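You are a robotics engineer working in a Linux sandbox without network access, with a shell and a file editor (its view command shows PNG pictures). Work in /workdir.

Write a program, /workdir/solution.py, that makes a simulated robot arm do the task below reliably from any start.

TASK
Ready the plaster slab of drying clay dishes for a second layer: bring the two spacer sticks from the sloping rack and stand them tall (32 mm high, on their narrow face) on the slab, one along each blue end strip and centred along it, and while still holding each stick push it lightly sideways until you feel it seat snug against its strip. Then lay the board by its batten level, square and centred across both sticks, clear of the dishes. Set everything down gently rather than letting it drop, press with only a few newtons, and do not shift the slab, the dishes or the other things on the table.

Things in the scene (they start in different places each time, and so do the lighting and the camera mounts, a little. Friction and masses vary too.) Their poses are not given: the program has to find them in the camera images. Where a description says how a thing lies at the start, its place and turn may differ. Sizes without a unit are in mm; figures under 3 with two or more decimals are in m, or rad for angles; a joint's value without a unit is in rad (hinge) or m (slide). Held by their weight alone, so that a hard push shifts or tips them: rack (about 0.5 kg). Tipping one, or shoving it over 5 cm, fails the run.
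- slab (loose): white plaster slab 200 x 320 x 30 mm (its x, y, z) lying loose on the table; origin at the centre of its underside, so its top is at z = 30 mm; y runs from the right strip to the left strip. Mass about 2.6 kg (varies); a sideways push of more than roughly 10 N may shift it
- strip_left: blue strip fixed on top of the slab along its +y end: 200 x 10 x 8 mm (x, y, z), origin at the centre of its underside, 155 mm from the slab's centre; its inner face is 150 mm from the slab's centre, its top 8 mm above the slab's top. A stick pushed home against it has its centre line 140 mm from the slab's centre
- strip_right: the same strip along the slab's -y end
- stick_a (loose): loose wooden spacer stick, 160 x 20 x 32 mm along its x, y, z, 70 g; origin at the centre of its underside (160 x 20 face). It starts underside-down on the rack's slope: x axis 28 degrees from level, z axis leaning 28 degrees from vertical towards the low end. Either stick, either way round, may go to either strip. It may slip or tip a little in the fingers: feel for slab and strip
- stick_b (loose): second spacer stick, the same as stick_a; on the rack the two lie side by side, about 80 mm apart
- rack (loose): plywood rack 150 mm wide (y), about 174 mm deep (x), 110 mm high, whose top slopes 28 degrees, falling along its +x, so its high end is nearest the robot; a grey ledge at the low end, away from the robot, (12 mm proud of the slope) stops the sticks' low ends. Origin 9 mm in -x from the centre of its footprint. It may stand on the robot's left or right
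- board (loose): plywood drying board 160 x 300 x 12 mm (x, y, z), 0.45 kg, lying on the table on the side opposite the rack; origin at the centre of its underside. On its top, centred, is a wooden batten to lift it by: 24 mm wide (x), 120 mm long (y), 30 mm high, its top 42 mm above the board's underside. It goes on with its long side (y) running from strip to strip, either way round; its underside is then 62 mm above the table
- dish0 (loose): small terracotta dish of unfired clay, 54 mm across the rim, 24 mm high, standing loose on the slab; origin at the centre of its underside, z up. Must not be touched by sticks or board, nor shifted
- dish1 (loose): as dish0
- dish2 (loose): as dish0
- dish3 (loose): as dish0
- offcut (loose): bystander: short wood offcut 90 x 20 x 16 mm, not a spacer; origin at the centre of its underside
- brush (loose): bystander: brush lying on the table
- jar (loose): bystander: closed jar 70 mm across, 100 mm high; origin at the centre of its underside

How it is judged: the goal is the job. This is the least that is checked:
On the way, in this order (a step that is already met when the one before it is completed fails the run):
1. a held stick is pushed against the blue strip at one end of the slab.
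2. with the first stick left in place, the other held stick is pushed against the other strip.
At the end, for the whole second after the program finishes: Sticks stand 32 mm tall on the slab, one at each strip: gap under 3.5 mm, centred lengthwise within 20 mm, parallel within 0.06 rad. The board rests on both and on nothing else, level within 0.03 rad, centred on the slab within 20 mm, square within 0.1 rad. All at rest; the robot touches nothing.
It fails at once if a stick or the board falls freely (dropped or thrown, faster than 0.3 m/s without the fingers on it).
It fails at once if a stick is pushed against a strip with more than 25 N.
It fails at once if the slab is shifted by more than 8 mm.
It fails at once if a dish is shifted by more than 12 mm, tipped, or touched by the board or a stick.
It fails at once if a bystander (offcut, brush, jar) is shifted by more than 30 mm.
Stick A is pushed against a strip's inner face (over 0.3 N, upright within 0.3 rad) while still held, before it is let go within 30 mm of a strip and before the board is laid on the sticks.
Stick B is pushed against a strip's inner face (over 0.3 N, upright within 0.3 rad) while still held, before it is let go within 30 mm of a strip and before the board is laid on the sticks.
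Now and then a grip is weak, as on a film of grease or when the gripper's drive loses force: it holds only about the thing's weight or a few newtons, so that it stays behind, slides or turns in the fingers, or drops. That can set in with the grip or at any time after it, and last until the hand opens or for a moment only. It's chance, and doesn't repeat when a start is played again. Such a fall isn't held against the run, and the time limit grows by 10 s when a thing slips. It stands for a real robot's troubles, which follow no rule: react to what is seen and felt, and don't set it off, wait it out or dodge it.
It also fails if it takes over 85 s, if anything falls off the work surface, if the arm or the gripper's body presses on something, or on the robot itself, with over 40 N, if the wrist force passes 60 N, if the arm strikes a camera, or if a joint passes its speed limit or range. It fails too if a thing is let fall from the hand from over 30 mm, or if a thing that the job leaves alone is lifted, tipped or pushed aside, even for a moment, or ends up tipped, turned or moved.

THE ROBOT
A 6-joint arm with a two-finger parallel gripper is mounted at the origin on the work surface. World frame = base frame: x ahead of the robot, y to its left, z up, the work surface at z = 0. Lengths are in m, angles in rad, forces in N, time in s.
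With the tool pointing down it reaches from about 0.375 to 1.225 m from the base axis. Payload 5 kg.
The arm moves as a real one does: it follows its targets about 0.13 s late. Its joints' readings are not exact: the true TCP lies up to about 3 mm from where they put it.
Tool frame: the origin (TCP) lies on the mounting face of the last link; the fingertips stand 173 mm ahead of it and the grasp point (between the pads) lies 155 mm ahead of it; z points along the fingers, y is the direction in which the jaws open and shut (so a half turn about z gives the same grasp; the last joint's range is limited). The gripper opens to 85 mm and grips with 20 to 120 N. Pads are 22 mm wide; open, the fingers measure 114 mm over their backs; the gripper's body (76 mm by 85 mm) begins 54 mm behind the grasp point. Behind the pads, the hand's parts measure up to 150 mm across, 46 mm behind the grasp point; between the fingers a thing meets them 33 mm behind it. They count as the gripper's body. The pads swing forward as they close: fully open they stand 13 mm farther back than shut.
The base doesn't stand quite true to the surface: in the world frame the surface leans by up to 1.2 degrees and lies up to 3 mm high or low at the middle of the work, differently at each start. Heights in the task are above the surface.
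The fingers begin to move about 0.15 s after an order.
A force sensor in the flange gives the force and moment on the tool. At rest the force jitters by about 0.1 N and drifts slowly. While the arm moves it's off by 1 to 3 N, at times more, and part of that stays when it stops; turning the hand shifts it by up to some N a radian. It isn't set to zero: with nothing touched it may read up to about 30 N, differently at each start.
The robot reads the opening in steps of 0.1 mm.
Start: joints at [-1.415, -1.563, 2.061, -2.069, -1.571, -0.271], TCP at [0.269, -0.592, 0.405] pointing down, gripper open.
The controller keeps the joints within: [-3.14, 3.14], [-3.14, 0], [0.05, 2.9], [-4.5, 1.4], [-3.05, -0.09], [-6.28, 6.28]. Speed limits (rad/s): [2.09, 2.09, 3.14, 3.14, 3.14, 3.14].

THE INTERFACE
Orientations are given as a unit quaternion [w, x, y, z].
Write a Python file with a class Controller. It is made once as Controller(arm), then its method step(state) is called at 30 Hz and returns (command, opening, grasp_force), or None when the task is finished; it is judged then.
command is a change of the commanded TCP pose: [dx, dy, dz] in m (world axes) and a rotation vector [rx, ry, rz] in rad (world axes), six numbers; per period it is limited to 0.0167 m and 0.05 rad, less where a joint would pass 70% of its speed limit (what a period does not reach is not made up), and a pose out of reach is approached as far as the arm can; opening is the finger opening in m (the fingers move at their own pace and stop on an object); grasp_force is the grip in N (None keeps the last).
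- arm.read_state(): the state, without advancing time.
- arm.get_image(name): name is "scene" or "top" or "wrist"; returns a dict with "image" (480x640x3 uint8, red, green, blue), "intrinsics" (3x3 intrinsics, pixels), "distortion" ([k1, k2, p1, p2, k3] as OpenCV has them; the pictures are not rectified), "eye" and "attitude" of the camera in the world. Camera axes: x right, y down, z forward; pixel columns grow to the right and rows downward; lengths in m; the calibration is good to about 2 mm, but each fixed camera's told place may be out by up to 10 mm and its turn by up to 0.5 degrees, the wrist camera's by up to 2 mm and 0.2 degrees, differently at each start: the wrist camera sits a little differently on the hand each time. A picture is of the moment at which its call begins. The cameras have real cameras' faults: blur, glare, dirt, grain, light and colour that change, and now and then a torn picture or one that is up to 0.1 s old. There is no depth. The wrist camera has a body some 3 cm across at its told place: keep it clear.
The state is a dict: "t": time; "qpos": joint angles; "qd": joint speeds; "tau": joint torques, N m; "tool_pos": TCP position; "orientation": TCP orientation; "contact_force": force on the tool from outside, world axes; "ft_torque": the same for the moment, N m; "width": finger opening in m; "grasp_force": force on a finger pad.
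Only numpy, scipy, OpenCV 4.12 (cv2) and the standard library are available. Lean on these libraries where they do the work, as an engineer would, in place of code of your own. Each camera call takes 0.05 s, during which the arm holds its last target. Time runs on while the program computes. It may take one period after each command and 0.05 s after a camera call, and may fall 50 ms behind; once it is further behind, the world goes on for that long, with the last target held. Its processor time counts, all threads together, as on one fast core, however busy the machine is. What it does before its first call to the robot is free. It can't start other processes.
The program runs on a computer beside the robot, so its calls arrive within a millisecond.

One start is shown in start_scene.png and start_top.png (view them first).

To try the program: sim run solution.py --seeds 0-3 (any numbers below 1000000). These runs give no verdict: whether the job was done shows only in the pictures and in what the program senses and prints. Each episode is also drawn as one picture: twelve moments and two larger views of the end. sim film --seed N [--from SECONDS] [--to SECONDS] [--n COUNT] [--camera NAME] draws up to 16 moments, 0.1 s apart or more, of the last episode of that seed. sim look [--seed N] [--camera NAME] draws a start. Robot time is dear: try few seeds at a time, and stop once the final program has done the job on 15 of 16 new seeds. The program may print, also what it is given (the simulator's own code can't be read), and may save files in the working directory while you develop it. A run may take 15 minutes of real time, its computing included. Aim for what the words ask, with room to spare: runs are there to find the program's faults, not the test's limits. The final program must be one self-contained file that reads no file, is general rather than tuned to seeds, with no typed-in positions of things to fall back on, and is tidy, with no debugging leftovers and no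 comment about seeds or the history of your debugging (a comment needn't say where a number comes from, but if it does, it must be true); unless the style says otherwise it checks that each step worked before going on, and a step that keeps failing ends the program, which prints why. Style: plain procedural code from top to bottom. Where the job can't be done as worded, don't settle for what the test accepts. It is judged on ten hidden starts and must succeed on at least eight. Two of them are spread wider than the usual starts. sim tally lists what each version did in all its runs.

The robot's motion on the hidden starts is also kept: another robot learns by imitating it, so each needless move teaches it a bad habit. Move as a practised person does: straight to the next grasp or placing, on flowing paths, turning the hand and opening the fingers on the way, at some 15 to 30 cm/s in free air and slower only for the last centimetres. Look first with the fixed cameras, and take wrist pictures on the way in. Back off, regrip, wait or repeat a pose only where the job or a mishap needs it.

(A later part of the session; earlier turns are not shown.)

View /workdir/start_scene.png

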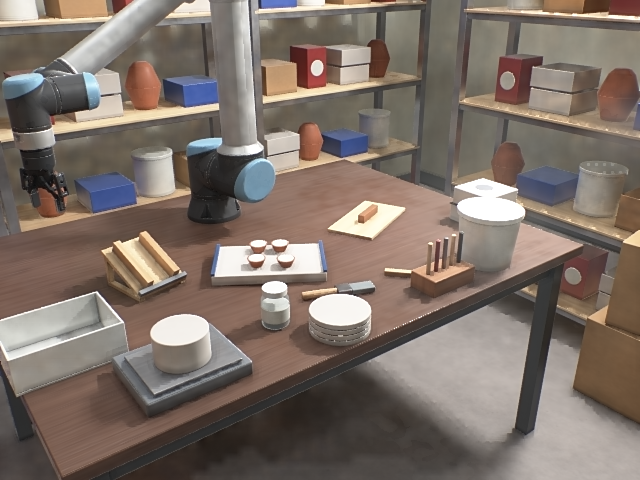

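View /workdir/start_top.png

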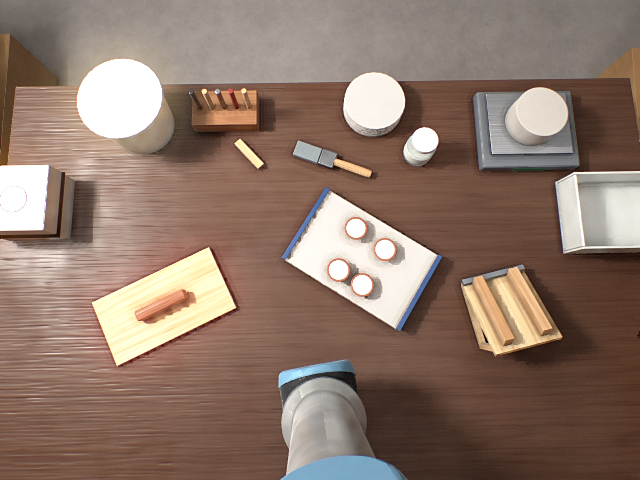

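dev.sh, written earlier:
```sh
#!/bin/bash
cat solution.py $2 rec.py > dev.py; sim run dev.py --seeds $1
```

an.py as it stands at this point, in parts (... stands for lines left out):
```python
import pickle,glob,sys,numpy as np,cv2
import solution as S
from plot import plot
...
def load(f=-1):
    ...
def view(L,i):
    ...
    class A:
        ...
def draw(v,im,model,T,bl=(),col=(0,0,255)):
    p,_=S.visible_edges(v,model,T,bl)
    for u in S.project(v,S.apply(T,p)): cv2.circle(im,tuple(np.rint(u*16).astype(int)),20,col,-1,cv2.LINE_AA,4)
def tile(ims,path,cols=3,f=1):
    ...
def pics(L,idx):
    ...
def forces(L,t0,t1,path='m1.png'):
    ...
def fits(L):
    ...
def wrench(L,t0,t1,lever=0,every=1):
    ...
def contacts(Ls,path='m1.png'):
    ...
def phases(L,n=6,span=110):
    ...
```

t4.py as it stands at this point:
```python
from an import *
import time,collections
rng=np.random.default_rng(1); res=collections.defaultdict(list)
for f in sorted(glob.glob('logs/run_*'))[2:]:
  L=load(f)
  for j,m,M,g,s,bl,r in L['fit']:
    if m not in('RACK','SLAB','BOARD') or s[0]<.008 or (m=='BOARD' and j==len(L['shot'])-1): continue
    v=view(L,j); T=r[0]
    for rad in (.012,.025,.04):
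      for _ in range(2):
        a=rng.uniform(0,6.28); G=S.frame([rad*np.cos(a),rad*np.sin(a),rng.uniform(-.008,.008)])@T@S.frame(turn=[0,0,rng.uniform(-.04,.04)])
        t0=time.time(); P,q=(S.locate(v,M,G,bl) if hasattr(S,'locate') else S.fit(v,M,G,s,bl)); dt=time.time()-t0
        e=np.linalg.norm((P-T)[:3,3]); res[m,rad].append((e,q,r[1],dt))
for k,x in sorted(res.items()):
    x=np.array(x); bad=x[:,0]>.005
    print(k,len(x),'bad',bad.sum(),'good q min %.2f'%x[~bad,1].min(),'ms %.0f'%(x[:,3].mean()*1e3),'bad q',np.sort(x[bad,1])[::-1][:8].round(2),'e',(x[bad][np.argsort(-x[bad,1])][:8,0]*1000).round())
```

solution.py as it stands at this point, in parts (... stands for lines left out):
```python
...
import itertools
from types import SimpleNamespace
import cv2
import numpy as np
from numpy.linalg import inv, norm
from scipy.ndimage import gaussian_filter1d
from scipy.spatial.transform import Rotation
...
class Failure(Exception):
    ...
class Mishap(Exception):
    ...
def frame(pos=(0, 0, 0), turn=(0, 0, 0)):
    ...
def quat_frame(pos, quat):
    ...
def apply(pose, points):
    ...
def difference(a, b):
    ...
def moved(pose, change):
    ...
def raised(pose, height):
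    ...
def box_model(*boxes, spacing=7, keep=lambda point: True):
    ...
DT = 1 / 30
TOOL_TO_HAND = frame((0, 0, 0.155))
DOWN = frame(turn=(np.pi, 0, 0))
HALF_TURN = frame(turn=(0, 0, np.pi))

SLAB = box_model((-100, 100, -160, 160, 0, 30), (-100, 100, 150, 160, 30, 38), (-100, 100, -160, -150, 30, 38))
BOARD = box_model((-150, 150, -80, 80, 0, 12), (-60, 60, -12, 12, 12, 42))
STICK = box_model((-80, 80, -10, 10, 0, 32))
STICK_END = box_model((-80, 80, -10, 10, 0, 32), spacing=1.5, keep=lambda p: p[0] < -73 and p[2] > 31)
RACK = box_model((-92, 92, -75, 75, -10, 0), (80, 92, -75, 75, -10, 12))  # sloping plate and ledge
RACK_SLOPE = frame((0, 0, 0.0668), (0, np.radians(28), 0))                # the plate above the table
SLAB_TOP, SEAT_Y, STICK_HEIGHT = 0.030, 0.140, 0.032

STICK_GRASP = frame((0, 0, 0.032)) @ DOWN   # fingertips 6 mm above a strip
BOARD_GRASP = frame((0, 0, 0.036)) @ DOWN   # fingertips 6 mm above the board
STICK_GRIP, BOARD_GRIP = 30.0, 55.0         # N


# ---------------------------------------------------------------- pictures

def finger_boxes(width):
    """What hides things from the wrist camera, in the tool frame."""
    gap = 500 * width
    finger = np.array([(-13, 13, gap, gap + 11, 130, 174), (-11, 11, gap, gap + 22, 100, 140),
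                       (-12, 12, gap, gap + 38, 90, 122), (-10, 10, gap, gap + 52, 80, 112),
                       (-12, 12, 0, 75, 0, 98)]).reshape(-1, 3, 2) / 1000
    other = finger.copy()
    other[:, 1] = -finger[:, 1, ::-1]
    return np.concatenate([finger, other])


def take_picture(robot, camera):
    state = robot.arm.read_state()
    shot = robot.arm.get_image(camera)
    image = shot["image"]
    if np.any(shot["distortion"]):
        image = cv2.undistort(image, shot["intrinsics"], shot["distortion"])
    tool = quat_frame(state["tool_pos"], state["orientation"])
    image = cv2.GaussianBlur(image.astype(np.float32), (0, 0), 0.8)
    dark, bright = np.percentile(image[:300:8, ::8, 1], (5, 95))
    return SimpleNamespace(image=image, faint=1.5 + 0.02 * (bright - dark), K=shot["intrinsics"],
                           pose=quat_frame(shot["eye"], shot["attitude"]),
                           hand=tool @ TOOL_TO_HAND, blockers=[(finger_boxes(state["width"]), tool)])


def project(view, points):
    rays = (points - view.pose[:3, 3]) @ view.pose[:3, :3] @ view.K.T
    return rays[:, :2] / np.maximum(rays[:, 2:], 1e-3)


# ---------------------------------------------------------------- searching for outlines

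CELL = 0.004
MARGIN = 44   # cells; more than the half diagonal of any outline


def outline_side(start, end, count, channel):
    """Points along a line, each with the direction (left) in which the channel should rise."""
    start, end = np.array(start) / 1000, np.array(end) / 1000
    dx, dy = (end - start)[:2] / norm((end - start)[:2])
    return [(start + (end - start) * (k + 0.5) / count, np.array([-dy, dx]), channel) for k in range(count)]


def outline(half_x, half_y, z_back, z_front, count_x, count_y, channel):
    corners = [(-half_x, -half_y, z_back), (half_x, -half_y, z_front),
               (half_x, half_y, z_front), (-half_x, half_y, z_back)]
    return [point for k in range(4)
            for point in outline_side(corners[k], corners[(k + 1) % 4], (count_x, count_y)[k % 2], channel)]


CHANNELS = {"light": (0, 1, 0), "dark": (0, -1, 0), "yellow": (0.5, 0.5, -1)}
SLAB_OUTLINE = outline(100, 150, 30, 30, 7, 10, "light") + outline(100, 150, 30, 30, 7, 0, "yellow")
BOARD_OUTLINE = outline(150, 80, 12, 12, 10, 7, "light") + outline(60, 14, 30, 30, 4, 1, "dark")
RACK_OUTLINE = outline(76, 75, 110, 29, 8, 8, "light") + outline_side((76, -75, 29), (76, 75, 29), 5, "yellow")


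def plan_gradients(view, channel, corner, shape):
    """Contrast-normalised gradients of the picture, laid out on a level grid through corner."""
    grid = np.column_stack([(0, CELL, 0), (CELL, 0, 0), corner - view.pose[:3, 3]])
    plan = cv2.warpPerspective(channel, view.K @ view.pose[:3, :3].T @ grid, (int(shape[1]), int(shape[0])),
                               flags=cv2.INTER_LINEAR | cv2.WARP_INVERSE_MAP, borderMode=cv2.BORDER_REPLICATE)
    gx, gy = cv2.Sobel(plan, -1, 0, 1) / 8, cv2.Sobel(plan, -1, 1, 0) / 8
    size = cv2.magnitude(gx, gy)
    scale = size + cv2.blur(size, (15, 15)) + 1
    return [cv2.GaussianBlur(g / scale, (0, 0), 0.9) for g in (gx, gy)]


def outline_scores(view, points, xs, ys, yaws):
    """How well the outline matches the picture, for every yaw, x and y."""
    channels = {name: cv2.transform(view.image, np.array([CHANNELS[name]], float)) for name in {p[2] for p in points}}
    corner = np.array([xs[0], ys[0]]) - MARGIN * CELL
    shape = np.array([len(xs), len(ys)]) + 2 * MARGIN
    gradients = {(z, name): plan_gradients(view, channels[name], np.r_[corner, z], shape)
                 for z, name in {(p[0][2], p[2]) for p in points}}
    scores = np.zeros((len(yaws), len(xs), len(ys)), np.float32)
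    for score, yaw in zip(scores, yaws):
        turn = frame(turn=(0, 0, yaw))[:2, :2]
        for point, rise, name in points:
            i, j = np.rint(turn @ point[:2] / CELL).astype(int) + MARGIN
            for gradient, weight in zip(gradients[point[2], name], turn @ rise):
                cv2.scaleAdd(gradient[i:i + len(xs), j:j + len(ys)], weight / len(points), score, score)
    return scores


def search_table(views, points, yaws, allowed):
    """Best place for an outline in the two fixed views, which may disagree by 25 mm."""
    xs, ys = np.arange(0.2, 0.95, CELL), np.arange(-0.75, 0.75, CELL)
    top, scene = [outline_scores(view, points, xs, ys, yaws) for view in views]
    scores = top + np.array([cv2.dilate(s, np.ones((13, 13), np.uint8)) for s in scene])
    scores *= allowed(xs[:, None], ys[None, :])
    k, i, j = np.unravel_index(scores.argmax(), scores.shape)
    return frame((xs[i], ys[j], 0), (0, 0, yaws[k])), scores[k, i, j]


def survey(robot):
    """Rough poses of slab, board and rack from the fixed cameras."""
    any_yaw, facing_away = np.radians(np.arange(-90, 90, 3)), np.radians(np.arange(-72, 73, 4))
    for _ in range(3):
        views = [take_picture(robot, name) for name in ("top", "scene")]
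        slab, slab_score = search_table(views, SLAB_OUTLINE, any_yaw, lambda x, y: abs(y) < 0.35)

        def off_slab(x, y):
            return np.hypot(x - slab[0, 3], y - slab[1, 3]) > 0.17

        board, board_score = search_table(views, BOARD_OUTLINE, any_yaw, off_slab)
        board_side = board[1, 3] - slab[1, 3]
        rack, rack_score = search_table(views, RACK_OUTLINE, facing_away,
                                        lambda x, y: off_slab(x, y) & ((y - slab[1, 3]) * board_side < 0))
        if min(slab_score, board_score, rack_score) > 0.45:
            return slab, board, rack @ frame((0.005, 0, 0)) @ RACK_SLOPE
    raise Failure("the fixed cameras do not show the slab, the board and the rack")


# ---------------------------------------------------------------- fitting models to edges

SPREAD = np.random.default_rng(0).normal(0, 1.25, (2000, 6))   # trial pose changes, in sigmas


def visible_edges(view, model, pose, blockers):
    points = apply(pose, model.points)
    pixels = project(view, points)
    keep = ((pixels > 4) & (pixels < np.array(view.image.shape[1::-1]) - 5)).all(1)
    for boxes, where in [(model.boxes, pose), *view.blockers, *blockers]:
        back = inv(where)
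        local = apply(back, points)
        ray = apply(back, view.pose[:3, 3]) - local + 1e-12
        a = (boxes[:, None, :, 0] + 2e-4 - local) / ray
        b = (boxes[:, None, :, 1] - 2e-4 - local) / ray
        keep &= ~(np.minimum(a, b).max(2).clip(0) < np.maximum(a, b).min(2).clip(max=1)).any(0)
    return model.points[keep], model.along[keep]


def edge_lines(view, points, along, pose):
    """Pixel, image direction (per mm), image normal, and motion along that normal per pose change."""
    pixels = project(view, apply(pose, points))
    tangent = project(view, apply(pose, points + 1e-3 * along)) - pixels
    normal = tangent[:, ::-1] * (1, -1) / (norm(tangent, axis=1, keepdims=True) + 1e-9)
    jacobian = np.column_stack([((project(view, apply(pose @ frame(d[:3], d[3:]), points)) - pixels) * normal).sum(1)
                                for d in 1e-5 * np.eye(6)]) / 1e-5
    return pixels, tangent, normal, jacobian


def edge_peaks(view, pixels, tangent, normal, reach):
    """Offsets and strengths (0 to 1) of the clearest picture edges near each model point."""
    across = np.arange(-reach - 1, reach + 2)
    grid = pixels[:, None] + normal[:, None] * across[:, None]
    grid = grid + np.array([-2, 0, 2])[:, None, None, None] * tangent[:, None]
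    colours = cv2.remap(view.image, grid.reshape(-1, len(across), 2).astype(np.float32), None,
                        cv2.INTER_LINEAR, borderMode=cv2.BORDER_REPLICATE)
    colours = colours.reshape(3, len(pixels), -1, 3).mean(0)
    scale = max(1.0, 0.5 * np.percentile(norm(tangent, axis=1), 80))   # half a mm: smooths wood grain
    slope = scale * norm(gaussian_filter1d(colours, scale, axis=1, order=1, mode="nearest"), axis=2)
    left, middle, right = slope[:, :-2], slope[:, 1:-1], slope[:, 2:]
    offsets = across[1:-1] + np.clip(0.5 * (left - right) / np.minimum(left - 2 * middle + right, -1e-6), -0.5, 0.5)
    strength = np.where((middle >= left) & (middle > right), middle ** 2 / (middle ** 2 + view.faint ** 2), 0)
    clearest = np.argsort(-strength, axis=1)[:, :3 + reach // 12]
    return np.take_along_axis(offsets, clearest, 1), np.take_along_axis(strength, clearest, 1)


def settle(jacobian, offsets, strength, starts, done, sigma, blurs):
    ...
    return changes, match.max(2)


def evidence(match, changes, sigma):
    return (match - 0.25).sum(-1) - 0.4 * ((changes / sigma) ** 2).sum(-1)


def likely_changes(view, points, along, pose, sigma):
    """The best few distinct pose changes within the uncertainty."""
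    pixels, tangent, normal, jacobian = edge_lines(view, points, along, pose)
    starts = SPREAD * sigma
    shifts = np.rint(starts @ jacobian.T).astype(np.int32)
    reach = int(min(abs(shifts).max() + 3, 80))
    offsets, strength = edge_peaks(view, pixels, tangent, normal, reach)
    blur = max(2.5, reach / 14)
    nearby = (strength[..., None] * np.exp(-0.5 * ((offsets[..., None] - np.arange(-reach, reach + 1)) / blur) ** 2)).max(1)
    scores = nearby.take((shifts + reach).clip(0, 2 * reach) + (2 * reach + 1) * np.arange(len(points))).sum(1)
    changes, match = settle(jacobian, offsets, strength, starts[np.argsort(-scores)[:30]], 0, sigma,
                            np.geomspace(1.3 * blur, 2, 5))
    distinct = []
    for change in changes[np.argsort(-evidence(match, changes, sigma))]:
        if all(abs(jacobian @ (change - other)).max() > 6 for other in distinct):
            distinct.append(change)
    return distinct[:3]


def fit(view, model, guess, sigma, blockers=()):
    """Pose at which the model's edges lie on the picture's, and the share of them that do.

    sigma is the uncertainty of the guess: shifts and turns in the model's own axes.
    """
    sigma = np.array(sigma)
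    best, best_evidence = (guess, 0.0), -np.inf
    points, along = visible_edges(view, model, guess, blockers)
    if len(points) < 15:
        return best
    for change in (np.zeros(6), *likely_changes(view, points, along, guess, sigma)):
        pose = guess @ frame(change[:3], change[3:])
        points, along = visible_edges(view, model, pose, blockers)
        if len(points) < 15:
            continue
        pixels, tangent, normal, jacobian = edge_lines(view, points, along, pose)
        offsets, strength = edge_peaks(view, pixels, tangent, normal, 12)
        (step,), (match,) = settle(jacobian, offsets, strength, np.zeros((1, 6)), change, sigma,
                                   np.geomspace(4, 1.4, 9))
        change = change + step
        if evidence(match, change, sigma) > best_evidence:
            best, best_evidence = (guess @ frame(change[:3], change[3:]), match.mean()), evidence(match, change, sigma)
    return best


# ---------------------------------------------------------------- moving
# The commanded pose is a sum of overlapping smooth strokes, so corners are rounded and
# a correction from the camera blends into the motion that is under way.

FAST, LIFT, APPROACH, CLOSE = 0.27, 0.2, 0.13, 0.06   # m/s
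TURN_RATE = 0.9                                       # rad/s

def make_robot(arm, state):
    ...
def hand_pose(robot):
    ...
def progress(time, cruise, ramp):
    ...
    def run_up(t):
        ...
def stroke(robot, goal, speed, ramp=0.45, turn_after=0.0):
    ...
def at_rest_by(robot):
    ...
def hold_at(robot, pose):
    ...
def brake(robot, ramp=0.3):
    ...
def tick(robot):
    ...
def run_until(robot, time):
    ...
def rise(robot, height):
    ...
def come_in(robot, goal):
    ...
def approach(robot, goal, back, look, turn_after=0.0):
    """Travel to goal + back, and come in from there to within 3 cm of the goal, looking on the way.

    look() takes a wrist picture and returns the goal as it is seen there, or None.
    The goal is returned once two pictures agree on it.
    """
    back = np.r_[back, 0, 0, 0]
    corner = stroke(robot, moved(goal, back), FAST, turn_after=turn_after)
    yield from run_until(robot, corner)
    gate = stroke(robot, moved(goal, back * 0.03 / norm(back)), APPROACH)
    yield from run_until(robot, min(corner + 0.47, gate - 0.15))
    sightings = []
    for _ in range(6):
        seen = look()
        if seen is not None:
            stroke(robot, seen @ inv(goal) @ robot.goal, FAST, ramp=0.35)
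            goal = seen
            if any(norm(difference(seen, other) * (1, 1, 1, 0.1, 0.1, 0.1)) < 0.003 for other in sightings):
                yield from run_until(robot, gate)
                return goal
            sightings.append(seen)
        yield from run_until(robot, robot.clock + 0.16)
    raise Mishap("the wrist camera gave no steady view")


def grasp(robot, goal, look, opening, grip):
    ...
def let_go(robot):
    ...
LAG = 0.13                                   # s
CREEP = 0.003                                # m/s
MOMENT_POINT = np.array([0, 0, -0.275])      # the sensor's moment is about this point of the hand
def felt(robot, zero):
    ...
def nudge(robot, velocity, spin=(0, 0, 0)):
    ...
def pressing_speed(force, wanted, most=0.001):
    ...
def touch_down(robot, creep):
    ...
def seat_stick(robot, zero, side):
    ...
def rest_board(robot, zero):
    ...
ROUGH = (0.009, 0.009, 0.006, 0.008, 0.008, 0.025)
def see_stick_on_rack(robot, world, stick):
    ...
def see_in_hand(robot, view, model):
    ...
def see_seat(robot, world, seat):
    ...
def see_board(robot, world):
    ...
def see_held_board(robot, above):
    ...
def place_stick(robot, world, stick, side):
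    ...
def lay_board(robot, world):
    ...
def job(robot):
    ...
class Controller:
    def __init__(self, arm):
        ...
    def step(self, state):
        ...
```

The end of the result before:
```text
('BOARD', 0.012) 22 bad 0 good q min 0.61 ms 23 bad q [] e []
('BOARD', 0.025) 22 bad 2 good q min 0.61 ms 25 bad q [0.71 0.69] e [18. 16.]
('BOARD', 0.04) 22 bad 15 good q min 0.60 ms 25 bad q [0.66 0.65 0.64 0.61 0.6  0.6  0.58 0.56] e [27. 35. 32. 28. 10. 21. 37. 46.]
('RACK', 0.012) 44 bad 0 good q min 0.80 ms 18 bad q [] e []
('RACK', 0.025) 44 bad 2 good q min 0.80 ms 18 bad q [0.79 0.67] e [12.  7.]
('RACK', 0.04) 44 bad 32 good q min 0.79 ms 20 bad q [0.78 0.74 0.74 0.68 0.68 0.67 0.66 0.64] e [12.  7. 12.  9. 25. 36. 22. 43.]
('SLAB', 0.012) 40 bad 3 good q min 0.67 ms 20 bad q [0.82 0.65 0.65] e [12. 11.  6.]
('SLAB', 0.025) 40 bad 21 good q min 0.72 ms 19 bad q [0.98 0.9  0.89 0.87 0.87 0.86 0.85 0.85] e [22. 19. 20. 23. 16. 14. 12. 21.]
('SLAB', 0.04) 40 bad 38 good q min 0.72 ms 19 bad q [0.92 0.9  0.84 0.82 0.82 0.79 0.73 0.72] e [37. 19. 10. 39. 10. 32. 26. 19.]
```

```bash
cd /workdir; python3 - <<'E'
s=open('solution.py').read()
a=s.index('def take_picture'); b=s.index('# ---------------------------------------------------------------- searching for outlines')
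s=s[:a]+'''def project(view, points):
    rays = (points - view.pose[:3, 3]) @ view.pose[:3, :3] @ view.K.T
    return rays[:, :2] / np.maximum(rays[:, 2:], 1e-3)


def blank_out(view, boxes, pose):
    """Mark the part of the picture that these boxes cover as not to be used."""
    for box in boxes:
        corners = project(view, apply(pose, np.array(list(itertools.product(*box)))))
        cv2.fillConvexPoly(view.usable, cv2.convexHull(corners.clip(-3000, 3000).astype(np.int32)), 0)


def take_picture(robot, camera):
    state = robot.arm.read_state()
    shot = robot.arm.get_image(camera)
    image = shot["image"]
    if np.any(shot["distortion"]):
        image = cv2.undistort(image, shot["intrinsics"], shot["distortion"])
    image = cv2.GaussianBlur(image.astype(np.float32), (0, 0), 0.8)
    dark, bright = np.percentile(image[:300:8, ::8, 1], (5, 95))
    tool = quat_frame(state["tool_pos"], state["orientation"])
    view = SimpleNamespace(image=image, K=shot["intrinsics"], pose=quat_frame(shot["eye"], shot["attitude"]),
                           hand=tool @ TOOL_TO_HAND, faint_edge=1.5 + 0.02 * (bright - dark),
                           usable=np.pad(np.ones(np.array(image.shape[:2]) - 6, np.uint8), 3))
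    if camera == "wrist":
        blank_out(view, finger_boxes(state["width"]), tool)
    return view


'''+s[b:]
a=s.index('def visible_edges'); b=s.index('def edge_lines')
s=s[:a]+'''def facing_edges(view, model, pose):
    """The model's edge points, and their directions, that the model itself does not hide."""
    ray = apply(inv(pose), view.pose[:3, 3]) - model.points + 1e-12
    a = (model.boxes[:, None, :, 0] + 2e-4 - model.points) / ray
    b = (model.boxes[:, None, :, 1] - 2e-4 - model.points) / ray
    hidden = (np.minimum(a, b).max(2).clip(0) < np.maximum(a, b).min(2).clip(max=1)).any(0)
    return model.points[~hidden], model.along[~hidden]


def usable_at(view, pixels):
    return cv2.remap(view.usable, pixels.astype(np.float32), None, cv2.INTER_NEAREST) > 0


'''+s[b:]
s=s.replace("view.faint **","view.faint_edge **")
s=s.replace('''    grid = pixels[:, None] + normal[:, None] * across[:, None]
    grid = grid + np.array([-2, 0, 2])[:, None, None, None] * tangent[:, None]
''','''    line = pixels[:, None] + normal[:, None] * across[:, None]
    grid = line + np.array([-2, 0, 2])[:, None, None, None] * tangent[:, None]
''')
s=s.replace('''    strength = np.where((middle >= left) & (middle > right), middle ** 2 / (middle ** 2 + view.faint_edge ** 2), 0)
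''','''    peak = (middle >= left) & (middle > right) & usable_at(view, line[:, 1:-1])
    strength = peak * middle ** 2 / (middle ** 2 + view.faint_edge ** 2)
''')
a=s.index('def likely_changes'); b=s.index('# ---------------------------------------------------------------- moving')
s=s[:a]+'''def likely_changes(view, model, pose, sigma):
    """The best few distinct pose changes within the uncertainty."""
    pixels, tangent, normal, jacobian = edge_lines(view, *facing_edges(view, model, pose), pose)
    near = ((pixels > -50) & (pixels < np.array(view.usable.shape[::-1]) + 50)).all(1)
    if near.sum() < 15:
        return []
    jacobian, starts = jacobian[near], SPREAD * sigma
    shifts = np.rint(starts @ jacobian.T).astype(np.int32)
    reach = int(min(abs(shifts).max() + 3, 80))
    offsets, strength = edge_peaks(view, pixels[near], tangent[near], normal[near], reach)
    blur, across = max(2.5, reach / 14), np.arange(-reach, reach + 1)
    nearby = (strength[..., None] * np.exp(-0.5 * ((offsets[..., None] - across) / blur) ** 2)).max(1)
    scores = nearby.take((shifts + reach).clip(0, 2 * reach) + len(across) * np.arange(len(jacobian))).sum(1)
    changes, match = settle(jacobian, offsets, strength, starts[np.argsort(-scores)[:40]], 0, sigma,
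                            np.geomspace(1.3 * blur, 2, 5))
    distinct = []
    for change in changes[np.argsort(-evidence(match, changes, sigma))]:
        if all(abs(jacobian @ (change - other)).max() > 6 for other in distinct):
            distinct.append(change)
    return distinct[:3]


def fit(view, model, guess, sigma):
    """Pose at which the model's edges lie on the picture's, and the share of them that do.

    sigma is the uncertainty of the guess: shifts and turns in the model's own axes.
    """
    sigma = np.array(sigma)
    best, best_evidence = (guess, 0.0), -np.inf
    for change in (np.zeros(6), *likely_changes(view, model, guess, sigma)):
        pose = guess @ frame(change[:3], change[3:])
        points, along = facing_edges(view, model, pose)
        seen = usable_at(view, project(view, apply(pose, points))[None])[0]
        if seen.sum() < 15:
            continue
        pixels, tangent, normal, jacobian = edge_lines(view, points[seen], along[seen], pose)
        offsets, strength = edge_peaks(view, pixels, tangent, normal, 12)
        (step,), (match,) = settle(jacobian, offsets, strength, np.zeros((1, 6)), change, sigma,
                                   np.geomspace(4, 1.4, 9))
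        change = change + step
        if evidence(match, change, sigma) > best_evidence:
            best, best_evidence = (guess @ frame(change[:3], change[3:]), match.mean()), evidence(match, change, sigma)
    return best


def locate(view, model, guess):
    """Fit a thing that lies on the table, up to 3 cm from the guess: widely at first, then finely."""
    rough, _ = fit(view, model, guess, (0.012, 0.012, 0.005, 0.002, 0.002, 0.025))
    return fit(view, model, rough, (0.005, 0.005, 0.005, 0.008, 0.008, 0.01))


'''+s[b:]
open('solution.py','w').write(s)
a=open('an.py').read()
a=a.replace("    p,_=S.visible_edges(v,model,T,bl)\n","    p,_=S.facing_edges(v,model,T); p=p[S.usable_at(v,S.project(v,S.apply(T,p))[None])[0]]\n")
open('an.py','w').write(a)
t=open('t4.py').read()
t=t.replace("T=r[0]\n","T=r[0]\n    for b in bl: S.blank_out(v,*b)\n").replace("(S.locate(v,M,G,bl) if hasattr(S,'locate') else S.fit(v,M,G,s,bl))","S.locate(v,M,G)")
open('t4.py','w').write(t)
E
OMP_NUM_THREADS=1 python3 t4.py
```

```text
('BOARD', 0.012) 22 bad 0 good q min 0.61 ms 40 bad q [] e []
('BOARD', 0.025) 22 bad 0 good q min 0.61 ms 44 bad q [] e []
('BOARD', 0.04) 22 bad 6 good q min 0.61 ms 46 bad q [0.67 0.66 0.55 0.54 0.4  0.27] e [36. 28. 58. 38. 23. 45.]
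('RACK', 0.012) 44 bad 0 good q min 0.80 ms 30 bad q [] e []
('RACK', 0.025) 44 bad 0 good q min 0.79 ms 31 bad q [] e []
('RACK', 0.04) 44 bad 5 good q min 0.80 ms 34 bad q [0.71 0.68 0.62 0.62 0.62] e [12. 41. 39. 39. 31.]
('SLAB', 0.012) 40 bad 2 good q min 0.67 ms 38 bad q [0.83 0.63] e [8. 7.]
('SLAB', 0.025) 40 bad 2 good q min 0.67 ms 39 bad q [0.84 0.83] e [7. 8.]
('SLAB', 0.04) 40 bad 6 good q min 0.67 ms 41 bad q [0.83 0.81 0.76 0.63 0.58 0.56] e [ 8. 13. 11. 60. 11. 30.]
```

```bash
cd /workdir; python3 - <<'E'
s=open('solution.py').read()

# ---- plan search on any surface
a=s.index('def plan_gradients'); b=s.index('def survey')
s=s[:a]+'''def plan_gradients(view, channel, corner, shape):
    """Contrast-normalised gradients of the picture, laid out on a grid in the corner frame's plane."""
    grid = np.column_stack([CELL * corner[:3, 1], CELL * corner[:3, 0], corner[:3, 3] - view.pose[:3, 3]])
    plan = cv2.warpPerspective(channel, view.K @ view.pose[:3, :3].T @ grid, shape[::-1],
                               flags=cv2.INTER_LINEAR | cv2.WARP_INVERSE_MAP, borderMode=cv2.BORDER_REPLICATE)
    gx, gy = cv2.Sobel(plan, -1, 0, 1) / 8, cv2.Sobel(plan, -1, 1, 0) / 8
    size = cv2.magnitude(gx, gy)
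    scale = size + cv2.blur(size, (15, 15)) + 1
    return [cv2.GaussianBlur(g / scale, (0, 0), 0.9) for g in (gx, gy)]


def outline_scores(view, points, surface, xs, ys, yaws):
    """How well the outline matches the picture, for every yaw, x and y on the surface."""
    blur = 0.4 * CELL * view.K[0, 0] / apply(inv(surface), view.pose[:3, 3])[2]
    channels = {name: cv2.GaussianBlur(cv2.transform(view.image, np.array([CHANNELS[name]], float)), (0, 0), blur)
                for name in {name for _, _, name in points}}
    corner = surface @ frame((xs[0] - MARGIN * CELL, ys[0] - MARGIN * CELL, 0))
    shape = (len(xs) + 2 * MARGIN, len(ys) + 2 * MARGIN)
    gradients = {(z, name): plan_gradients(view, channels[name], corner @ frame((0, 0, z)), shape)
                 for z, name in {(point[2], name) for point, _, name in points}}
    scores = np.zeros((len(yaws), len(xs), len(ys)), np.float32)
    for score, yaw in zip(scores, yaws):
        turn = frame(turn=(0, 0, yaw))[:2, :2]
        for point, rise, name in points:
            i, j = np.rint(turn @ point[:2] / CELL).astype(int) + MARGIN
            for gradient, weight in zip(gradients[point[2], name], turn @ rise):
                cv2.scaleAdd(gradient[i:i + len(xs), j:j + len(ys)], weight / len(points), score, score)
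    return scores


def search_table(views, points, yaws, allowed):
    """Best place for an outline in the two fixed views, which may disagree by 25 mm."""
    xs, ys = np.arange(0.2, 0.95, CELL), np.arange(-0.75, 0.75, CELL)
    top, scene = [outline_scores(view, points, np.eye(4), xs, ys, yaws) for view in views]
    scores = top + 0.25 * scene + 0.75 * np.array([cv2.dilate(s, np.ones((13, 13), np.uint8)) for s in scene])
    scores *= allowed(xs[:, None], ys[None, :])
    k, i, j = np.unravel_index(scores.argmax(), scores.shape)
    return frame((xs[i], ys[j], 0), (0, 0, yaws[k])), scores[k, i, j]


def search_below(view, points, surface):
    """The three best places for an outline on a surface, near the point under the hand."""
    x, y, _ = apply(inv(surface), np.r_[view.hand[:2, 3], surface[2, 3]])
    around = np.arange(-0.16, 0.16, CELL)
    scores = outline_scores(view, points, surface, x + around, y + around, ANY_YAW)
    for _ in range(3):
        k, i, j = np.unravel_index(scores.argmax(), scores.shape)
        yield surface @ frame((x + around[i], y + around[j], 0), (0, 0, ANY_YAW[k])), scores[k, i, j]
        scores[:, max(i - 6, 0):i + 7, max(j - 6, 0):j + 7] = 0


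'''+s[b:]
s=s.replace("    any_yaw, facing_away = np.radians(np.arange(-90, 90, 3)), np.radians(np.arange(-72, 73, 4))\n","    facing_away = np.radians(np.arange(-72, 73, 4))\n").replace("any_yaw","ANY_YAW")
s=s.replace("MARGIN = 44   # cells; more than the half diagonal of any outline\n","MARGIN = 46   # cells; more than the half diagonal of any outline\nANY_YAW = np.radians(np.arange(-90, 90, 3))\n")
s=s.replace("STICK_END = box_model","FLAT_STICK = box_model((-80, 80, -16, 16, 0, 20))                         # toppled on to a broad face\nSTICK_END = box_model")

a=s.index('# ---------------------------------------------------------------- moving'); b=s.index('class Controller')
s=s[:a]+'''# ---------------------------------------------------------------- moving
# The commanded pose is a sum of overlapping smooth strokes, so corners are rounded and
# a correction from the camera blends into the motion that is under way.

FAST, LIFT, APPROACH, CLOSE = 0.27, 0.2, 0.13, 0.06   # m/s
TURN_RATE = 0.9                                       # rad/s
LAG = 0.13                                            # s by which the arm follows


def make_robot(arm, state):
    """The arm's running state.  held is the pose in the hand of what is held, or None."""
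    hand = quat_frame(state["tool_pos"], state["orientation"]) @ TOOL_TO_HAND
    return SimpleNamespace(arm=arm, state=state, wrenches=[], clock=0.0,
                           strokes=[], origin=hand, goal=hand, sent=hand, velocity=np.zeros(6),
                           opening=state["width"], grip=STICK_GRIP, held=None, held_width=0.0)


def hand_pose(robot):
    return quat_frame(robot.state["tool_pos"], robot.state["orientation"]) @ TOOL_TO_HAND


def progress(time, cruise, ramp):
    """Share of a stroke done: constant speed between smooth ramps."""
    def run_up(t):
        u = min(max(t / ramp, 0), 1)
        return ramp * (u ** 3 - u ** 4 / 2) + max(t - ramp, 0)
    return (run_up(time) - run_up(time - cruise)) / cruise


def stroke(robot, goal, speed, ramp=0.45, turn_after=0.0):
    """Begin a stroke from the present goal to a new one; returns the time at which it brakes.

    turn_after is the share of the way that is covered before the hand begins to turn.
    """
    change = difference(robot.goal, goal)
    cruise = max(norm(change[:3]) / speed, norm(change[3:]) / TURN_RATE / (1 - turn_after), 0.1)
    wait = turn_after * cruise
    robot.strokes += [(robot.clock, cruise, ramp, change * (1, 1, 1, 0, 0, 0)),
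                      (robot.clock + wait, cruise - wait, ramp, change * (0, 0, 0, 1, 1, 1))]
    robot.goal = goal
    return robot.clock + cruise


def at_rest_by(robot):
    return max([start + cruise + ramp for start, cruise, ramp, _ in robot.strokes], default=robot.clock)


def hold_at(robot, pose):
    robot.strokes, robot.origin, robot.goal = [], pose, pose


def brake(robot, ramp):
    """Replace all strokes by a smooth stop; a descent stops at once."""
    change = robot.velocity * ramp
    change[2] = max(change[2], 0)
    here = raised(robot.sent, max(hand_pose(robot)[2, 3] - robot.sent[2, 3], 0))
    robot.origin, robot.goal = moved(here, -change / 2), moved(here, change / 2)
    robot.strokes = [(robot.clock - ramp, ramp, ramp, change)]


def tick(robot):
    """Send one period's command, read the state that follows, and watch the grip."""
    robot.clock += DT
    while robot.strokes and sum(robot.strokes[0][:3]) <= robot.clock:
        robot.origin = moved(robot.origin, robot.strokes.pop(0)[3])
    target = robot.origin
    for start, cruise, ramp, change in robot.strokes:
        target = moved(target, change * progress(robot.clock - start, cruise, ramp))
    tool = robot.sent @ inv(TOOL_TO_HAND)
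    command = difference(tool, target @ inv(TOOL_TO_HAND))
    command /= max(1, norm(command[:3]) / 0.0165, norm(command[3:]) / 0.049)
    sent = moved(tool, command) @ TOOL_TO_HAND
    robot.velocity, robot.sent = difference(robot.sent, sent) / DT, sent
    robot.state = yield command, robot.opening, robot.grip
    robot.wrenches.append(np.r_[robot.state["contact_force"], robot.state["ft_torque"]])
    if robot.held is not None and robot.state["width"] < robot.held_width - 0.003:
        robot.held, robot.opening = None, OPENING
        brake(robot, 0.25)
        raise Mishap("it slipped out of the fingers")


def run_until(robot, time):
    while robot.clock < time - DT / 2:
        yield from tick(robot)


def retreat(robot, shift):
    """Move away in a straight line; returns in time for the next stroke to round the corner."""
    yield from run_until(robot, stroke(robot, frame(shift) @ robot.goal, LIFT) + 0.05)


def come_in(robot, goal):
    """The last centimetres.  On touching something early, step off it and return False."""
    inward = goal[:3, 3] - robot.goal[:3, 3]
    inward /= norm(inward) + 1e-9
    stroke(robot, goal, CLOSE)
    end = at_rest_by(robot)
    while robot.clock < end - DT / 2:
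        yield from tick(robot)
        if (np.median(robot.wrenches[-12:-2], axis=0) - robot.wrenches[-1])[:3] @ inward > 4.5:
            hold_at(robot, frame(-0.004 * inward) @ hand_pose(robot))
            yield from run_until(robot, robot.clock + 0.3)
            return False
    return True


def approach(robot, goal, back, look=None, turn_after=0.0):
    """Travel to goal + back, and come in from there to within 3 cm of the goal, looking on the way.

    look() takes a wrist picture and returns the goal as it is seen there, or None.
    The goal is returned once two pictures agree on it.
    """
    corner = stroke(robot, frame(back) @ goal, FAST, turn_after=turn_after)
    yield from run_until(robot, corner)
    gate = stroke(robot, frame(0.03 * np.array(back) / norm(back)) @ goal, APPROACH)
    if look is None:
        yield from run_until(robot, gate)
        return goal
    yield from run_until(robot, min(corner + 0.45, gate - 0.15))
    sightings = []
    for _ in range(4):
        seen = look()
        if seen is not None:
            stroke(robot, seen @ inv(goal) @ robot.goal, FAST, ramp=0.35)
            goal = seen
            if any(norm(difference(seen, other) * (1, 1, 1, 0.1, 0.1, 0.1)) < 0.0035 for other in sightings):
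                yield from run_until(robot, gate)
                return goal
            sightings.append(seen)
        yield from run_until(robot, robot.clock + 4 * DT)
    raise Mishap("the wrist pictures do not agree")


def easiest(robot, poses, grasp):
    """Of equivalent poses, the one for which the hand turns least and stays well within reach."""
    def effort(pose):
        flange = pose @ grasp @ inv(TOOL_TO_HAND)
        return norm(difference(robot.goal, flange)[3:]) + 20 * max(0.45 - norm(flange[:2, 3]), 0)
    return min(poses, key=effort)


def either_way(pose):
    return pose, pose @ HALF_TURN


# ---------------------------------------------------------------- gripping

def close_fingers(robot, width):
    """Close on something that should be this wide."""
    robot.opening = 0.0
    widths = []
    while len(widths) < 9 or widths[-3] - widths[-1] > 5e-4:
        yield from tick(robot)
        widths.append(robot.state["width"])
    robot.held_width = widths[-1]
    if abs(robot.held_width - width) > 0.005:
        yield from let_go(robot)
        raise Mishap(f"the fingers closed to {1000 * widths[-1]:.0f} mm, not {1000 * width:.0f} mm")


def let_go(robot):
    width = robot.state["width"]
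    robot.opening, robot.held = width + 0.015, None
    for _ in range(45):
        yield from tick(robot)
        if robot.state["width"] > width + 0.002:
            return
    raise Failure("the fingers do not open")


def lift(robot, height):
    """Lift what is held; if the grip gives way in the first centimetre, stop and return False."""
    start = robot.goal[2, 3]
    corner = stroke(robot, raised(robot.goal, height), LIFT) + 0.05
    while robot.clock < corner - DT / 2:
        if robot.state["grasp_force"] < 0.3 * robot.grip and hand_pose(robot)[2, 3] < start + 0.01:
            brake(robot, 0.1)
            yield from run_until(robot, robot.clock + 0.35)
            return False
        yield from tick(robot)
    return True


def pick_up(robot, pose, grasp, width, height, look=None):
    """Grasp the thing at pose and lift it.  look() returns its pose in a wrist picture, or None."""
    def look_for_goal():
        seen = look()
        return None if seen is None else seen @ grasp

    robot.opening = max(OPENING, width + 0.025)
    goal = pose @ grasp
    goal = yield from approach(robot, goal, -0.125 * goal[:3, 2], look_for_goal if look else None)
    if not (yield from come_in(robot, goal)):
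        raise Mishap("the fingers ran into something")
    for _ in range(3):
        yield from close_fingers(robot, width)
        robot.held = inv(grasp)
        if (yield from lift(robot, height)):
            return
        print(f"{robot.state['t']:.1f} s: the grip went weak; gripping again")
        yield from come_in(robot, goal)
        yield from let_go(robot)
    raise Mishap("the grip stays weak")


# ---------------------------------------------------------------- feeling
# Contact is stiff and the arm follows late, so the last millimetres are crept, and on a
# touch the command steps back by what the arm has yet to do.

CREEP = 0.0035                               # m/s
MOMENT_POINT = np.array([0, 0, -0.275])      # the point of the hand about which the sensor gives the moment


def felt(robot, zero, samples=1):
    """Force and moment on the held thing, in its own axes and about its origin."""
    wrench = np.mean(robot.wrenches[-samples:], axis=0) - zero
    hand = hand_pose(robot)
    pose = hand @ robot.held
    moment = wrench[3:] - np.cross(pose[:3, 3] - apply(hand, MOMENT_POINT), wrench[:3])
    return wrench[:3] @ pose[:3, :3], moment @ pose[:3, :3]


def nudge(robot, velocity, spin=(0, 0, 0)):
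    """Move the held thing for one period, in its own axes."""
    step = frame(DT * np.array(velocity), DT * np.array(spin))
    hold_at(robot, robot.goal @ robot.held @ step @ inv(robot.held))
    yield from tick(robot)


def pressing_speed(force, wanted):
    """Speed at which to move in, so that the force comes to the wanted one."""
    return np.clip(0.0006 * (wanted - force), -0.005, 0.0015)


def touch_down(robot, depth=0.016):
    """Lower the held thing until it touches; returns the sensor's reading in free air."""
    for _ in range(6):
        yield from nudge(robot, (0, 0, -CREEP))
    for _ in range(int(depth / CREEP / DT)):
        zero = np.median(robot.wrenches[-20:-3][:max(len(robot.wrenches), 1)], axis=0)
        if felt(robot, zero)[0][2] > 1.2:
            yield from nudge(robot, (0, 0, 0.6 * CREEP * LAG / DT))
            return zero
        yield from nudge(robot, (0, 0, -CREEP))
    raise Mishap("nothing was felt under it")


def lie_flat(robot, zero, half_size, load):
    """Pivot the held thing about whichever edge touches, until the load is borne near its middle."""
    flat = 0
    for _ in range(int(5 / DT)):
        force, moment = felt(robot, zero, 2)
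        centre = np.array([-moment[1], moment[0]]) / max(force[2], 1.5) / half_size
        flat = flat + 1 if force[2] > 0.65 * load and abs(centre).max() < 0.6 else 0
        if flat == 4:
            return
        pivot = CREEP * np.sign(centre) * np.clip((abs(centre) - 0.3) / 0.5, 0, 1)
        yield from nudge(robot, (0, 0, -abs(pivot).sum() - pressing_speed(force[2], load)),
                         (pivot[1] / half_size[1], -pivot[0] / half_size[0], 0))
    raise Mishap("it does not lie flat")


def push_home(robot, zero, side):
    """Slide the held stick over the slab, along its own +y or -y, until it lies snug against the strip."""
    def pried_open():   # a weak grip gives way before much force shows
        return robot.state["width"] > robot.held_width + 0.002

    for _ in range(int(0.012 / CREEP / DT)):
        force, _ = felt(robot, zero)
        if -side * force[1] > 1.3 + 0.7 * max(force[2], 0) or pried_open():
            break
        yield from nudge(robot, (0, side * CREEP, -pressing_speed(force[2], 1.0)))
    else:
        raise Mishap("the strip was not felt")
    yield from nudge(robot, (0, -side * 0.6 * CREEP * LAG / DT, 0))
    snug = 0
    for _ in range(int(3 / DT)):
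        force, moment = felt(robot, zero)
        push = -side * force[1]
        snug += (push > 2.2 and abs(moment[2]) < 0.05 * push) or pried_open()
        if snug == 7:
            return
        yield from nudge(robot, (0, side * pressing_speed(push, 3.5), -pressing_speed(force[2], 1.0)),
                         (0, 0, np.clip(0.1 * moment[2], -0.02, 0.02)))
    raise Mishap("it does not seat against the strip")


# ---------------------------------------------------------------- looking from the wrist

def see_stick_on_rack(robot, world, stick):
    view = take_picture(robot, "wrist")
    racked = [STICK.boxes + np.array([0, other.slot, 0])[:, None] for other in world.sticks if other.slot is not None]
    loaded = SimpleNamespace(boxes=np.concatenate([RACK.boxes, *racked]), points=RACK.points, along=RACK.along)
    rack, quality = locate(view, loaded, world.rack)
    if quality < 0.55:
        return None
    world.rack = rack
    end, quality = fit(view, STICK_END, rack @ frame((0, stick.slot, 0)), (0.001, 0.004, 3e-4, 1e-3, 1e-3, 1e-3))
    if quality > 0.65:
        stick.slot = apply(inv(rack), end[:3, 3])[1]
    elif stick.disturbed:
        return None
    stick.pose = rack @ frame((0, stick.slot, 0))
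    return stick.pose


def see_thing(robot, thing):
    pose, quality = locate(take_picture(robot, "wrist"), thing.model, thing.pose)
    if quality < 0.45:
        return None
    thing.pose = pose
    return pose


def see_in_hand(robot, view, model):
    """Update the held thing's pose in the hand if the picture shows that it has slid or turned."""
    expected = view.hand @ robot.held
    _, unmoved = fit(view, model, expected, (0.002, 0.001, 0.001, 0.003, 0.01, 0.004))
    if unmoved > 0.7:
        return
    pitches = (0,) if unmoved > 0.45 else (0, -0.25, 0.25, -0.5, 0.5)
    pose, quality = max((fit(view, model, view.hand @ frame(turn=(0, pitch, 0)) @ robot.held,
                             (0.006, 0.001, 0.005, 0.003, 0.07, 0.004)) for pitch in pitches),
                        key=lambda result: result[1])
    if quality > max(0.55, unmoved + 0.2):
        print(f"{robot.state['t']:.1f} s: it has moved in the fingers")
        robot.held = inv(view.hand) @ pose


def see_seat(robot, world, hover):
    """The hand's pose for holding the stick at hover, which is in the slab's frame."""
    view = take_picture(robot, "wrist")
    see_in_hand(robot, view, STICK)
    blank_out(view, STICK.boxes + (-0.0015, 0.0015), view.hand @ robot.held)
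    slab, quality = locate(view, SLAB, world.slab)
    if quality < 0.5:
        return None
    world.slab = slab
    return slab @ hover @ inv(robot.held)


def see_held_board(robot, hover):
    see_in_hand(robot, take_picture(robot, "wrist"), BOARD)
    return hover @ inv(robot.held)


def confirm(robot, model, wanted, tolerance):
    """Check that a thing which has been let go lies as wanted, within a tolerance in x, y and yaw."""
    for _ in range(3):
        pose, quality = fit(take_picture(robot, "wrist"), model, wanted, (0.005, 0.003, 0.003, 0.005, 0.005, 0.01))
        error = difference(np.eye(4), inv(wanted) @ pose)[[0, 1, 5]]
        if quality > 0.4 and (abs(error) < tolerance).all():
            return
        yield from run_until(robot, robot.clock + 0.2)
    raise Mishap("it is not seen where it was put")


# ---------------------------------------------------------------- after a mishap

def look_around(robot):
    """Rise above the place of a mishap and take a wrist picture of it."""
    robot.opening = OPENING
    heading = np.arctan2(robot.goal[1, 0], robot.goal[0, 0])
    stroke(robot, frame((*robot.goal[:2, 3], 0.3), (0, 0, heading)) @ DOWN, LIFT, turn_after=0.2)
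    yield from run_until(robot, at_rest_by(robot) + LAG)
    return take_picture(robot, "wrist")


def best_match(view, shapes, surfaces, allowed):
    """The model and pose that fit the picture best, of shapes (model, outline) lying on one of the surfaces."""
    guesses = [(score, model, guess) for (model, points), surface in itertools.product(shapes, surfaces)
               for guess, score in search_below(view, points, surface) if allowed(guess)]
    matches = []
    for score, model, guess in sorted(guesses, key=lambda entry: -entry[0])[:12]:
        pose, quality = fit(view, model, guess, (0.005, 0.004, 0.004, 0.02, 0.04, 0.03))
        if quality > 0.5 and score > 0.15 and allowed(pose):
            matches.append((quality + score, model, pose))
    if not matches:
        raise Mishap("it is not to be seen")
    return max(matches, key=lambda entry: entry[0])[1:]


def find_stick(robot, world, stick):
    view = yield from look_around(robot)
    shapes = [(model, outline(80, half_width, height, height, 10, 2, channel))
              for model, half_width, height in ((STICK, 10, 32), (FLAT_STICK, 16, 20))
              for channel in ("light", "yellow")]
    other = next(other for other in world.sticks if other is not stick)
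    stick.model, stick.pose = best_match(view, shapes, (world.slab, world.slab @ frame((0, 0, SLAB_TOP)), world.rack),
                                         lambda pose: norm((inv(other.pose) @ pose)[:3, 3] * (0.15, 1, 0)) > 0.018)
    stick.slot = None
    if stick.model is FLAT_STICK:
        yield from stand_up(robot, world, stick)


def find_board(robot, world):
    view = yield from look_around(robot)
    surfaces = (world.slab, world.slab @ frame((0, 0, SLAB_TOP + STICK_HEIGHT)))
    _, world.board.pose = best_match(view, [(BOARD, BOARD_OUTLINE)], surfaces, lambda pose: True)


def put_aside(robot, places, half_size):
    """Set the held stick down at the easiest of the places; returns where it stands."""
    goal = raised(easiest(robot, places, inv(robot.held)), 0.01) @ inv(robot.held)
    yield from approach(robot, goal, (0, 0, 0.1))
    yield from come_in(robot, goal)
    zero = yield from touch_down(robot, 0.026)
    if half_size is not None:
        yield from lie_flat(robot, zero, half_size, 3.0)
    pose = hand_pose(robot) @ robot.held
    yield from let_go(robot)
    yield from retreat(robot, -0.11 * robot.goal[:3, 2])
    return pose


def stand_up(robot, world, stick):
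    """Right a toppled stick.  No one grasp can, so it is stood on its end on the board and regripped."""
    slanted = frame(turn=(0, -np.pi / 4, 0)) @ DOWN
    flat_grasp, tall_grasp = frame((0, 0, 0.025)) @ slanted, frame((0, 0, 0.028)) @ slanted
    flat_to_end = frame((0.08, 0, 0.01), (0, -np.pi / 2, 0))
    spot = min((world.board.pose @ frame((x, 0, 0.012), (0, 0, np.pi / 2)) for x in (-0.115, 0.115)),
               key=lambda pose: abs(norm(pose[:2, 3]) - 0.58))

    stick.pose = easiest(robot, either_way(stick.pose), flat_grasp)
    yield from pick_up(robot, stick.pose, flat_grasp, 0.032, 0.15)
    robot.held = robot.held @ flat_to_end
    end = yield from put_aside(robot, [spot @ frame(turn=(0, 0, k * np.pi / 4)) for k in range(8)], None)

    middle = end @ inv(flat_to_end) @ frame((0, 0, 0.01))
    tall = easiest(robot, [middle @ frame(turn=(roll, 0, 0)) @ frame((0, 0, -STICK_HEIGHT / 2))
                           for roll in (-np.pi / 2, np.pi / 2)], tall_grasp)
    yield from pick_up(robot, tall, tall_grasp, 0.02, 0.05)
    stick.pose = yield from put_aside(robot, either_way(spot), STICK_FOOT)
    stick.model = STICK


def persist(robot, name, thing, find, pick, place):
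    """Pick a thing up and place it.  After a mishap try again, looking for the thing if it is lost."""
    lost = False
    for _ in range(5):
        try:
            if robot.held is None:
                if lost:
                    yield from find()
                yield from pick()
            yield from place()
            return
        except Mishap as mishap:
            reason = f"{name}: {mishap}"
            print(f"{robot.state['t']:.1f} s: {reason}")
            if robot.held is None:
                lost = thing.disturbed or norm((hand_pose(robot) - thing.pose)[:3, 3]) > 0.08
                thing.disturbed = True
    raise Failure(reason)


# ---------------------------------------------------------------- the job

def pick_stick(robot, world, stick):
    robot.grip = STICK_GRIP
    if stick.slot is None:
        stick.pose = easiest(robot, either_way(stick.pose), STICK_GRASP)
        yield from pick_up(robot, stick.pose, STICK_GRASP, 0.02, 0.12, lambda: see_thing(robot, stick))
    else:
        yield from pick_up(robot, stick.pose, STICK_GRASP, 0.02, 0.075, lambda: see_stick_on_rack(robot, world, stick))
    stick.slot = None


def place_stick(robot, world, stick):
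    world.slab = easiest(robot, either_way(world.slab), STICK_GRASP)
    side = np.sign(apply(inv(world.slab), stick.strip)[1])
    seat = frame((0, side * SEAT_Y, SLAB_TOP))
    hover = frame((0, -side * 0.004, 0.006)) @ seat
    back = world.slab[:3, :3] @ (0.008, -side * 0.022, 0.12)   # from here the stick does not hide the strip
    goal = yield from approach(robot, world.slab @ hover @ inv(robot.held), back, lambda: see_seat(robot, world, hover))
    yield from come_in(robot, goal)
    zero = yield from touch_down(robot)
    yield from lie_flat(robot, zero, STICK_FOOT, 3.0)
    yield from push_home(robot, zero, side)

    # A stick that has slid in the fingers feels lower than it stands; the pictures bound that.
    stick.pose = hand_pose(robot) @ robot.held
    stick.pose[2, 3] = max(stick.pose[2, 3], (world.slab @ seat)[2, 3] - 0.002)
    print("seated", robot.state["t"], apply(inv(world.slab), stick.pose[:3, 3]).round(4), difference(world.slab, stick.pose)[3:].round(3))
    yield from let_go(robot)
    yield from retreat(robot, (0, 0, 0.085))
    yield from confirm(robot, STICK, world.slab @ seat, (0.015, 0.003, 0.03))


def board_place(world):
    """Where the board is to lie: across the tops of the two sticks."""
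    first, second = (stick.pose[:3, 3] for stick in world.sticks)
    span = first - second
    return (frame((first + second) / 2 + (0, 0, STICK_HEIGHT), (0, 0, np.arctan2(span[1], span[0])))
            @ frame(turn=(0, -np.arcsin(span[2] / norm(span)), 0)))


def pick_board(robot, world):
    robot.grip = BOARD_GRIP
    world.board.pose = easiest(robot, either_way(world.board.pose), BOARD_GRASP)
    height = max(0.12 + world.slab[2, 3] - world.board.pose[2, 3], 0.04)   # clears the jar and the sticks
    yield from pick_up(robot, world.board.pose, BOARD_GRASP, 0.024, height, lambda: see_thing(robot, world.board))


def place_board(robot, world):
    place = easiest(robot, either_way(board_place(world)), BOARD_GRASP)
    hover = raised(place, 0.006)
    goal = yield from approach(robot, hover @ inv(robot.held), (0, 0, 0.055), lambda: see_held_board(robot, hover), 0.2)
    yield from come_in(robot, goal)
    zero = yield from touch_down(robot)
    yield from lie_flat(robot, zero, BOARD_FOOT, 6.0)
    world.board.pose = hand_pose(robot) @ robot.held
    print("rests", robot.state["t"], difference(place, world.board.pose).round(4))
    yield from let_go(robot)
    yield from retreat(robot, (0, 0, 0.085))
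    yield from run_until(robot, at_rest_by(robot))
    yield from confirm(robot, BOARD, place, (0.012, 0.012, 0.05))


def job(robot):
    slab, board, rack = survey(robot)

    # The stick nearer the slab goes first, to the strip nearer the rack.
    slot = 0.04 * np.sign(apply(inv(rack), slab[:3, 3])[1])
    strip = SEAT_Y * np.sign(apply(inv(slab), rack[:3, 3])[1])
    sticks = [SimpleNamespace(model=STICK, pose=rack @ frame((0, sign * slot, 0)), disturbed=False,
                              slot=sign * slot, strip=apply(slab, np.array([0, sign * strip, 0])))
              for sign in (1, -1)]
    world = SimpleNamespace(slab=slab, rack=rack, sticks=sticks,
                            board=SimpleNamespace(model=BOARD, pose=board, disturbed=False))

    for name, stick in zip(("first stick", "second stick"), sticks):
        yield from persist(robot, name, stick, lambda: find_stick(robot, world, stick),
                           lambda: pick_stick(robot, world, stick), lambda: place_stick(robot, world, stick))
    yield from persist(robot, "board", world.board, lambda: find_board(robot, world),
                       lambda: pick_board(robot, world), lambda: place_board(robot, world))
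    print(f"Done at {robot.state['t']:.1f} s")


'''+s[b:]
s=s.replace("STICK_GRIP, BOARD_GRIP = 30.0, 55.0         # N\n","STICK_GRIP, BOARD_GRIP = 30.0, 55.0         # N\nOPENING = 0.052\nSTICK_FOOT, BOARD_FOOT = np.array([0.08, np.inf]), np.array([0.14, 0.08])   # half sizes of what bears them\n")
s=s.replace("zero = np.median(robot.wrenches[-20:-3][:max(len(robot.wrenches), 1)], axis=0)","zero = np.median(robot.wrenches[max(calm, len(robot.wrenches) - 24):-2], axis=0)")
s=s.replace('''    for _ in range(6):
        yield from nudge(robot, (0, 0, -CREEP))
''','''    calm = len(robot.wrenches) - 3
    for _ in range(5):
        yield from nudge(robot, (0, 0, -CREEP))
''')
open('solution.py','w').write(s)
r=open('rec.py').read()
r=r.replace("def fit(view, model, guess, sigma, blockers=()):\n    r = _fit(view, model, guess, sigma, blockers)","def fit(view, model, guess, sigma, blockers=()):\n    r = _fit(view, model, guess, sigma)")
open('rec.py','w').write(r)
E
./dev.sh 6-9
```

```text
seed 6: ran (37.09 s, 0.57 s of it while the program computed)
  peaks (forces smoothed over 0.04 s; joint_speed as a share of its limit): {'wrist_N': 12.44, 'joint_speed': 0.36}
  printed:
    log /workdir/logs/run_1799216036.3530.pkl
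    seated 13.4083 [0.     0.1405 0.0297] [0.005 0.007 0.   ]
    seated 23.525 [-0.     -0.1399  0.0347] [ 0.007  0.008 -0.001]
    rests 34.675 [-0.0002 -0.0002 -0.0049  0.0001  0.0003  0.    ]
    Done at 35.7 s
seed 7: ran (36.23 s, 0.49 s of it while the program computed)
  peaks (forces smoothed over 0.04 s; joint_speed as a share of its limit): {'wrist_N': 12.53, 'joint_speed': 0.27}
  printed:
    log /workdir/logs/run_1799216036.2020.pkl
    seated 12.225 [ 1.000e-04 -1.411e-01  2.800e-02] [ 0.003  0.005 -0.   ]
    seated 22.8917 [1.00e-04 1.39e-01 3.33e-02] [ 0.003  0.007 -0.   ]
    rests 33.8083 [ 0.0003  0.     -0.003  -0.0014  0.0104  0.0001]
    Done at 34.9 s
seed 8: ran (39.46 s, 0.53 s of it while the program computed)
  peaks (forces smoothed over 0.04 s; joint_speed as a share of its limit): {'wrist_N': 11.57, 'joint_speed': 0.38}
  printed:
    log /workdir/logs/run_1799216036.5577.pkl
    7.0 s: the grip went weak; gripping again
    seated 14.6417 [1.00e-04 1.39e-01 3.09e-02] [-0.006  0.009  0.002]
    seated 26.5583 [-1.00e-04 -1.41e-01  2.98e-02] [-0.     0.001  0.001]
    rests 37.0417 [ 0.0001 -0.0001 -0.0024 -0.0132  0.0124 -0.    ]
    Done at 38.1 s
seed 9: ran (40.45 s, 0.5 s of it while the program computed)
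  peaks (forces smoothed over 0.04 s; joint_speed as a share of its limit): {'wrist_N': 9.61, 'joint_speed': 0.39}
  printed:
    log /workdir/logs/run_1799216036.4085.pkl
    seated 14.5 [1.000e-04 1.398e-01 2.960e-02] [-0.    -0.    -0.006]
    seated 27.8833 [-1.000e-04 -1.396e-01  2.960e-02] [0.    0.013 0.006]
    rests 38.0333 [ 0.0001 -0.0002 -0.0023 -0.0012  0.0068 -0.0001]
    Done at 39.1 s
seed 6 drawn, picture: /workdir/pics/film_39_6.png
seed 7 drawn, picture: /workdir/pics/film_39_7.png
seed 8 drawn, picture: /workdir/pics/film_39_8.png
seed 9 drawn, picture: /workdir/pics/film_39_9.png
4 run
```

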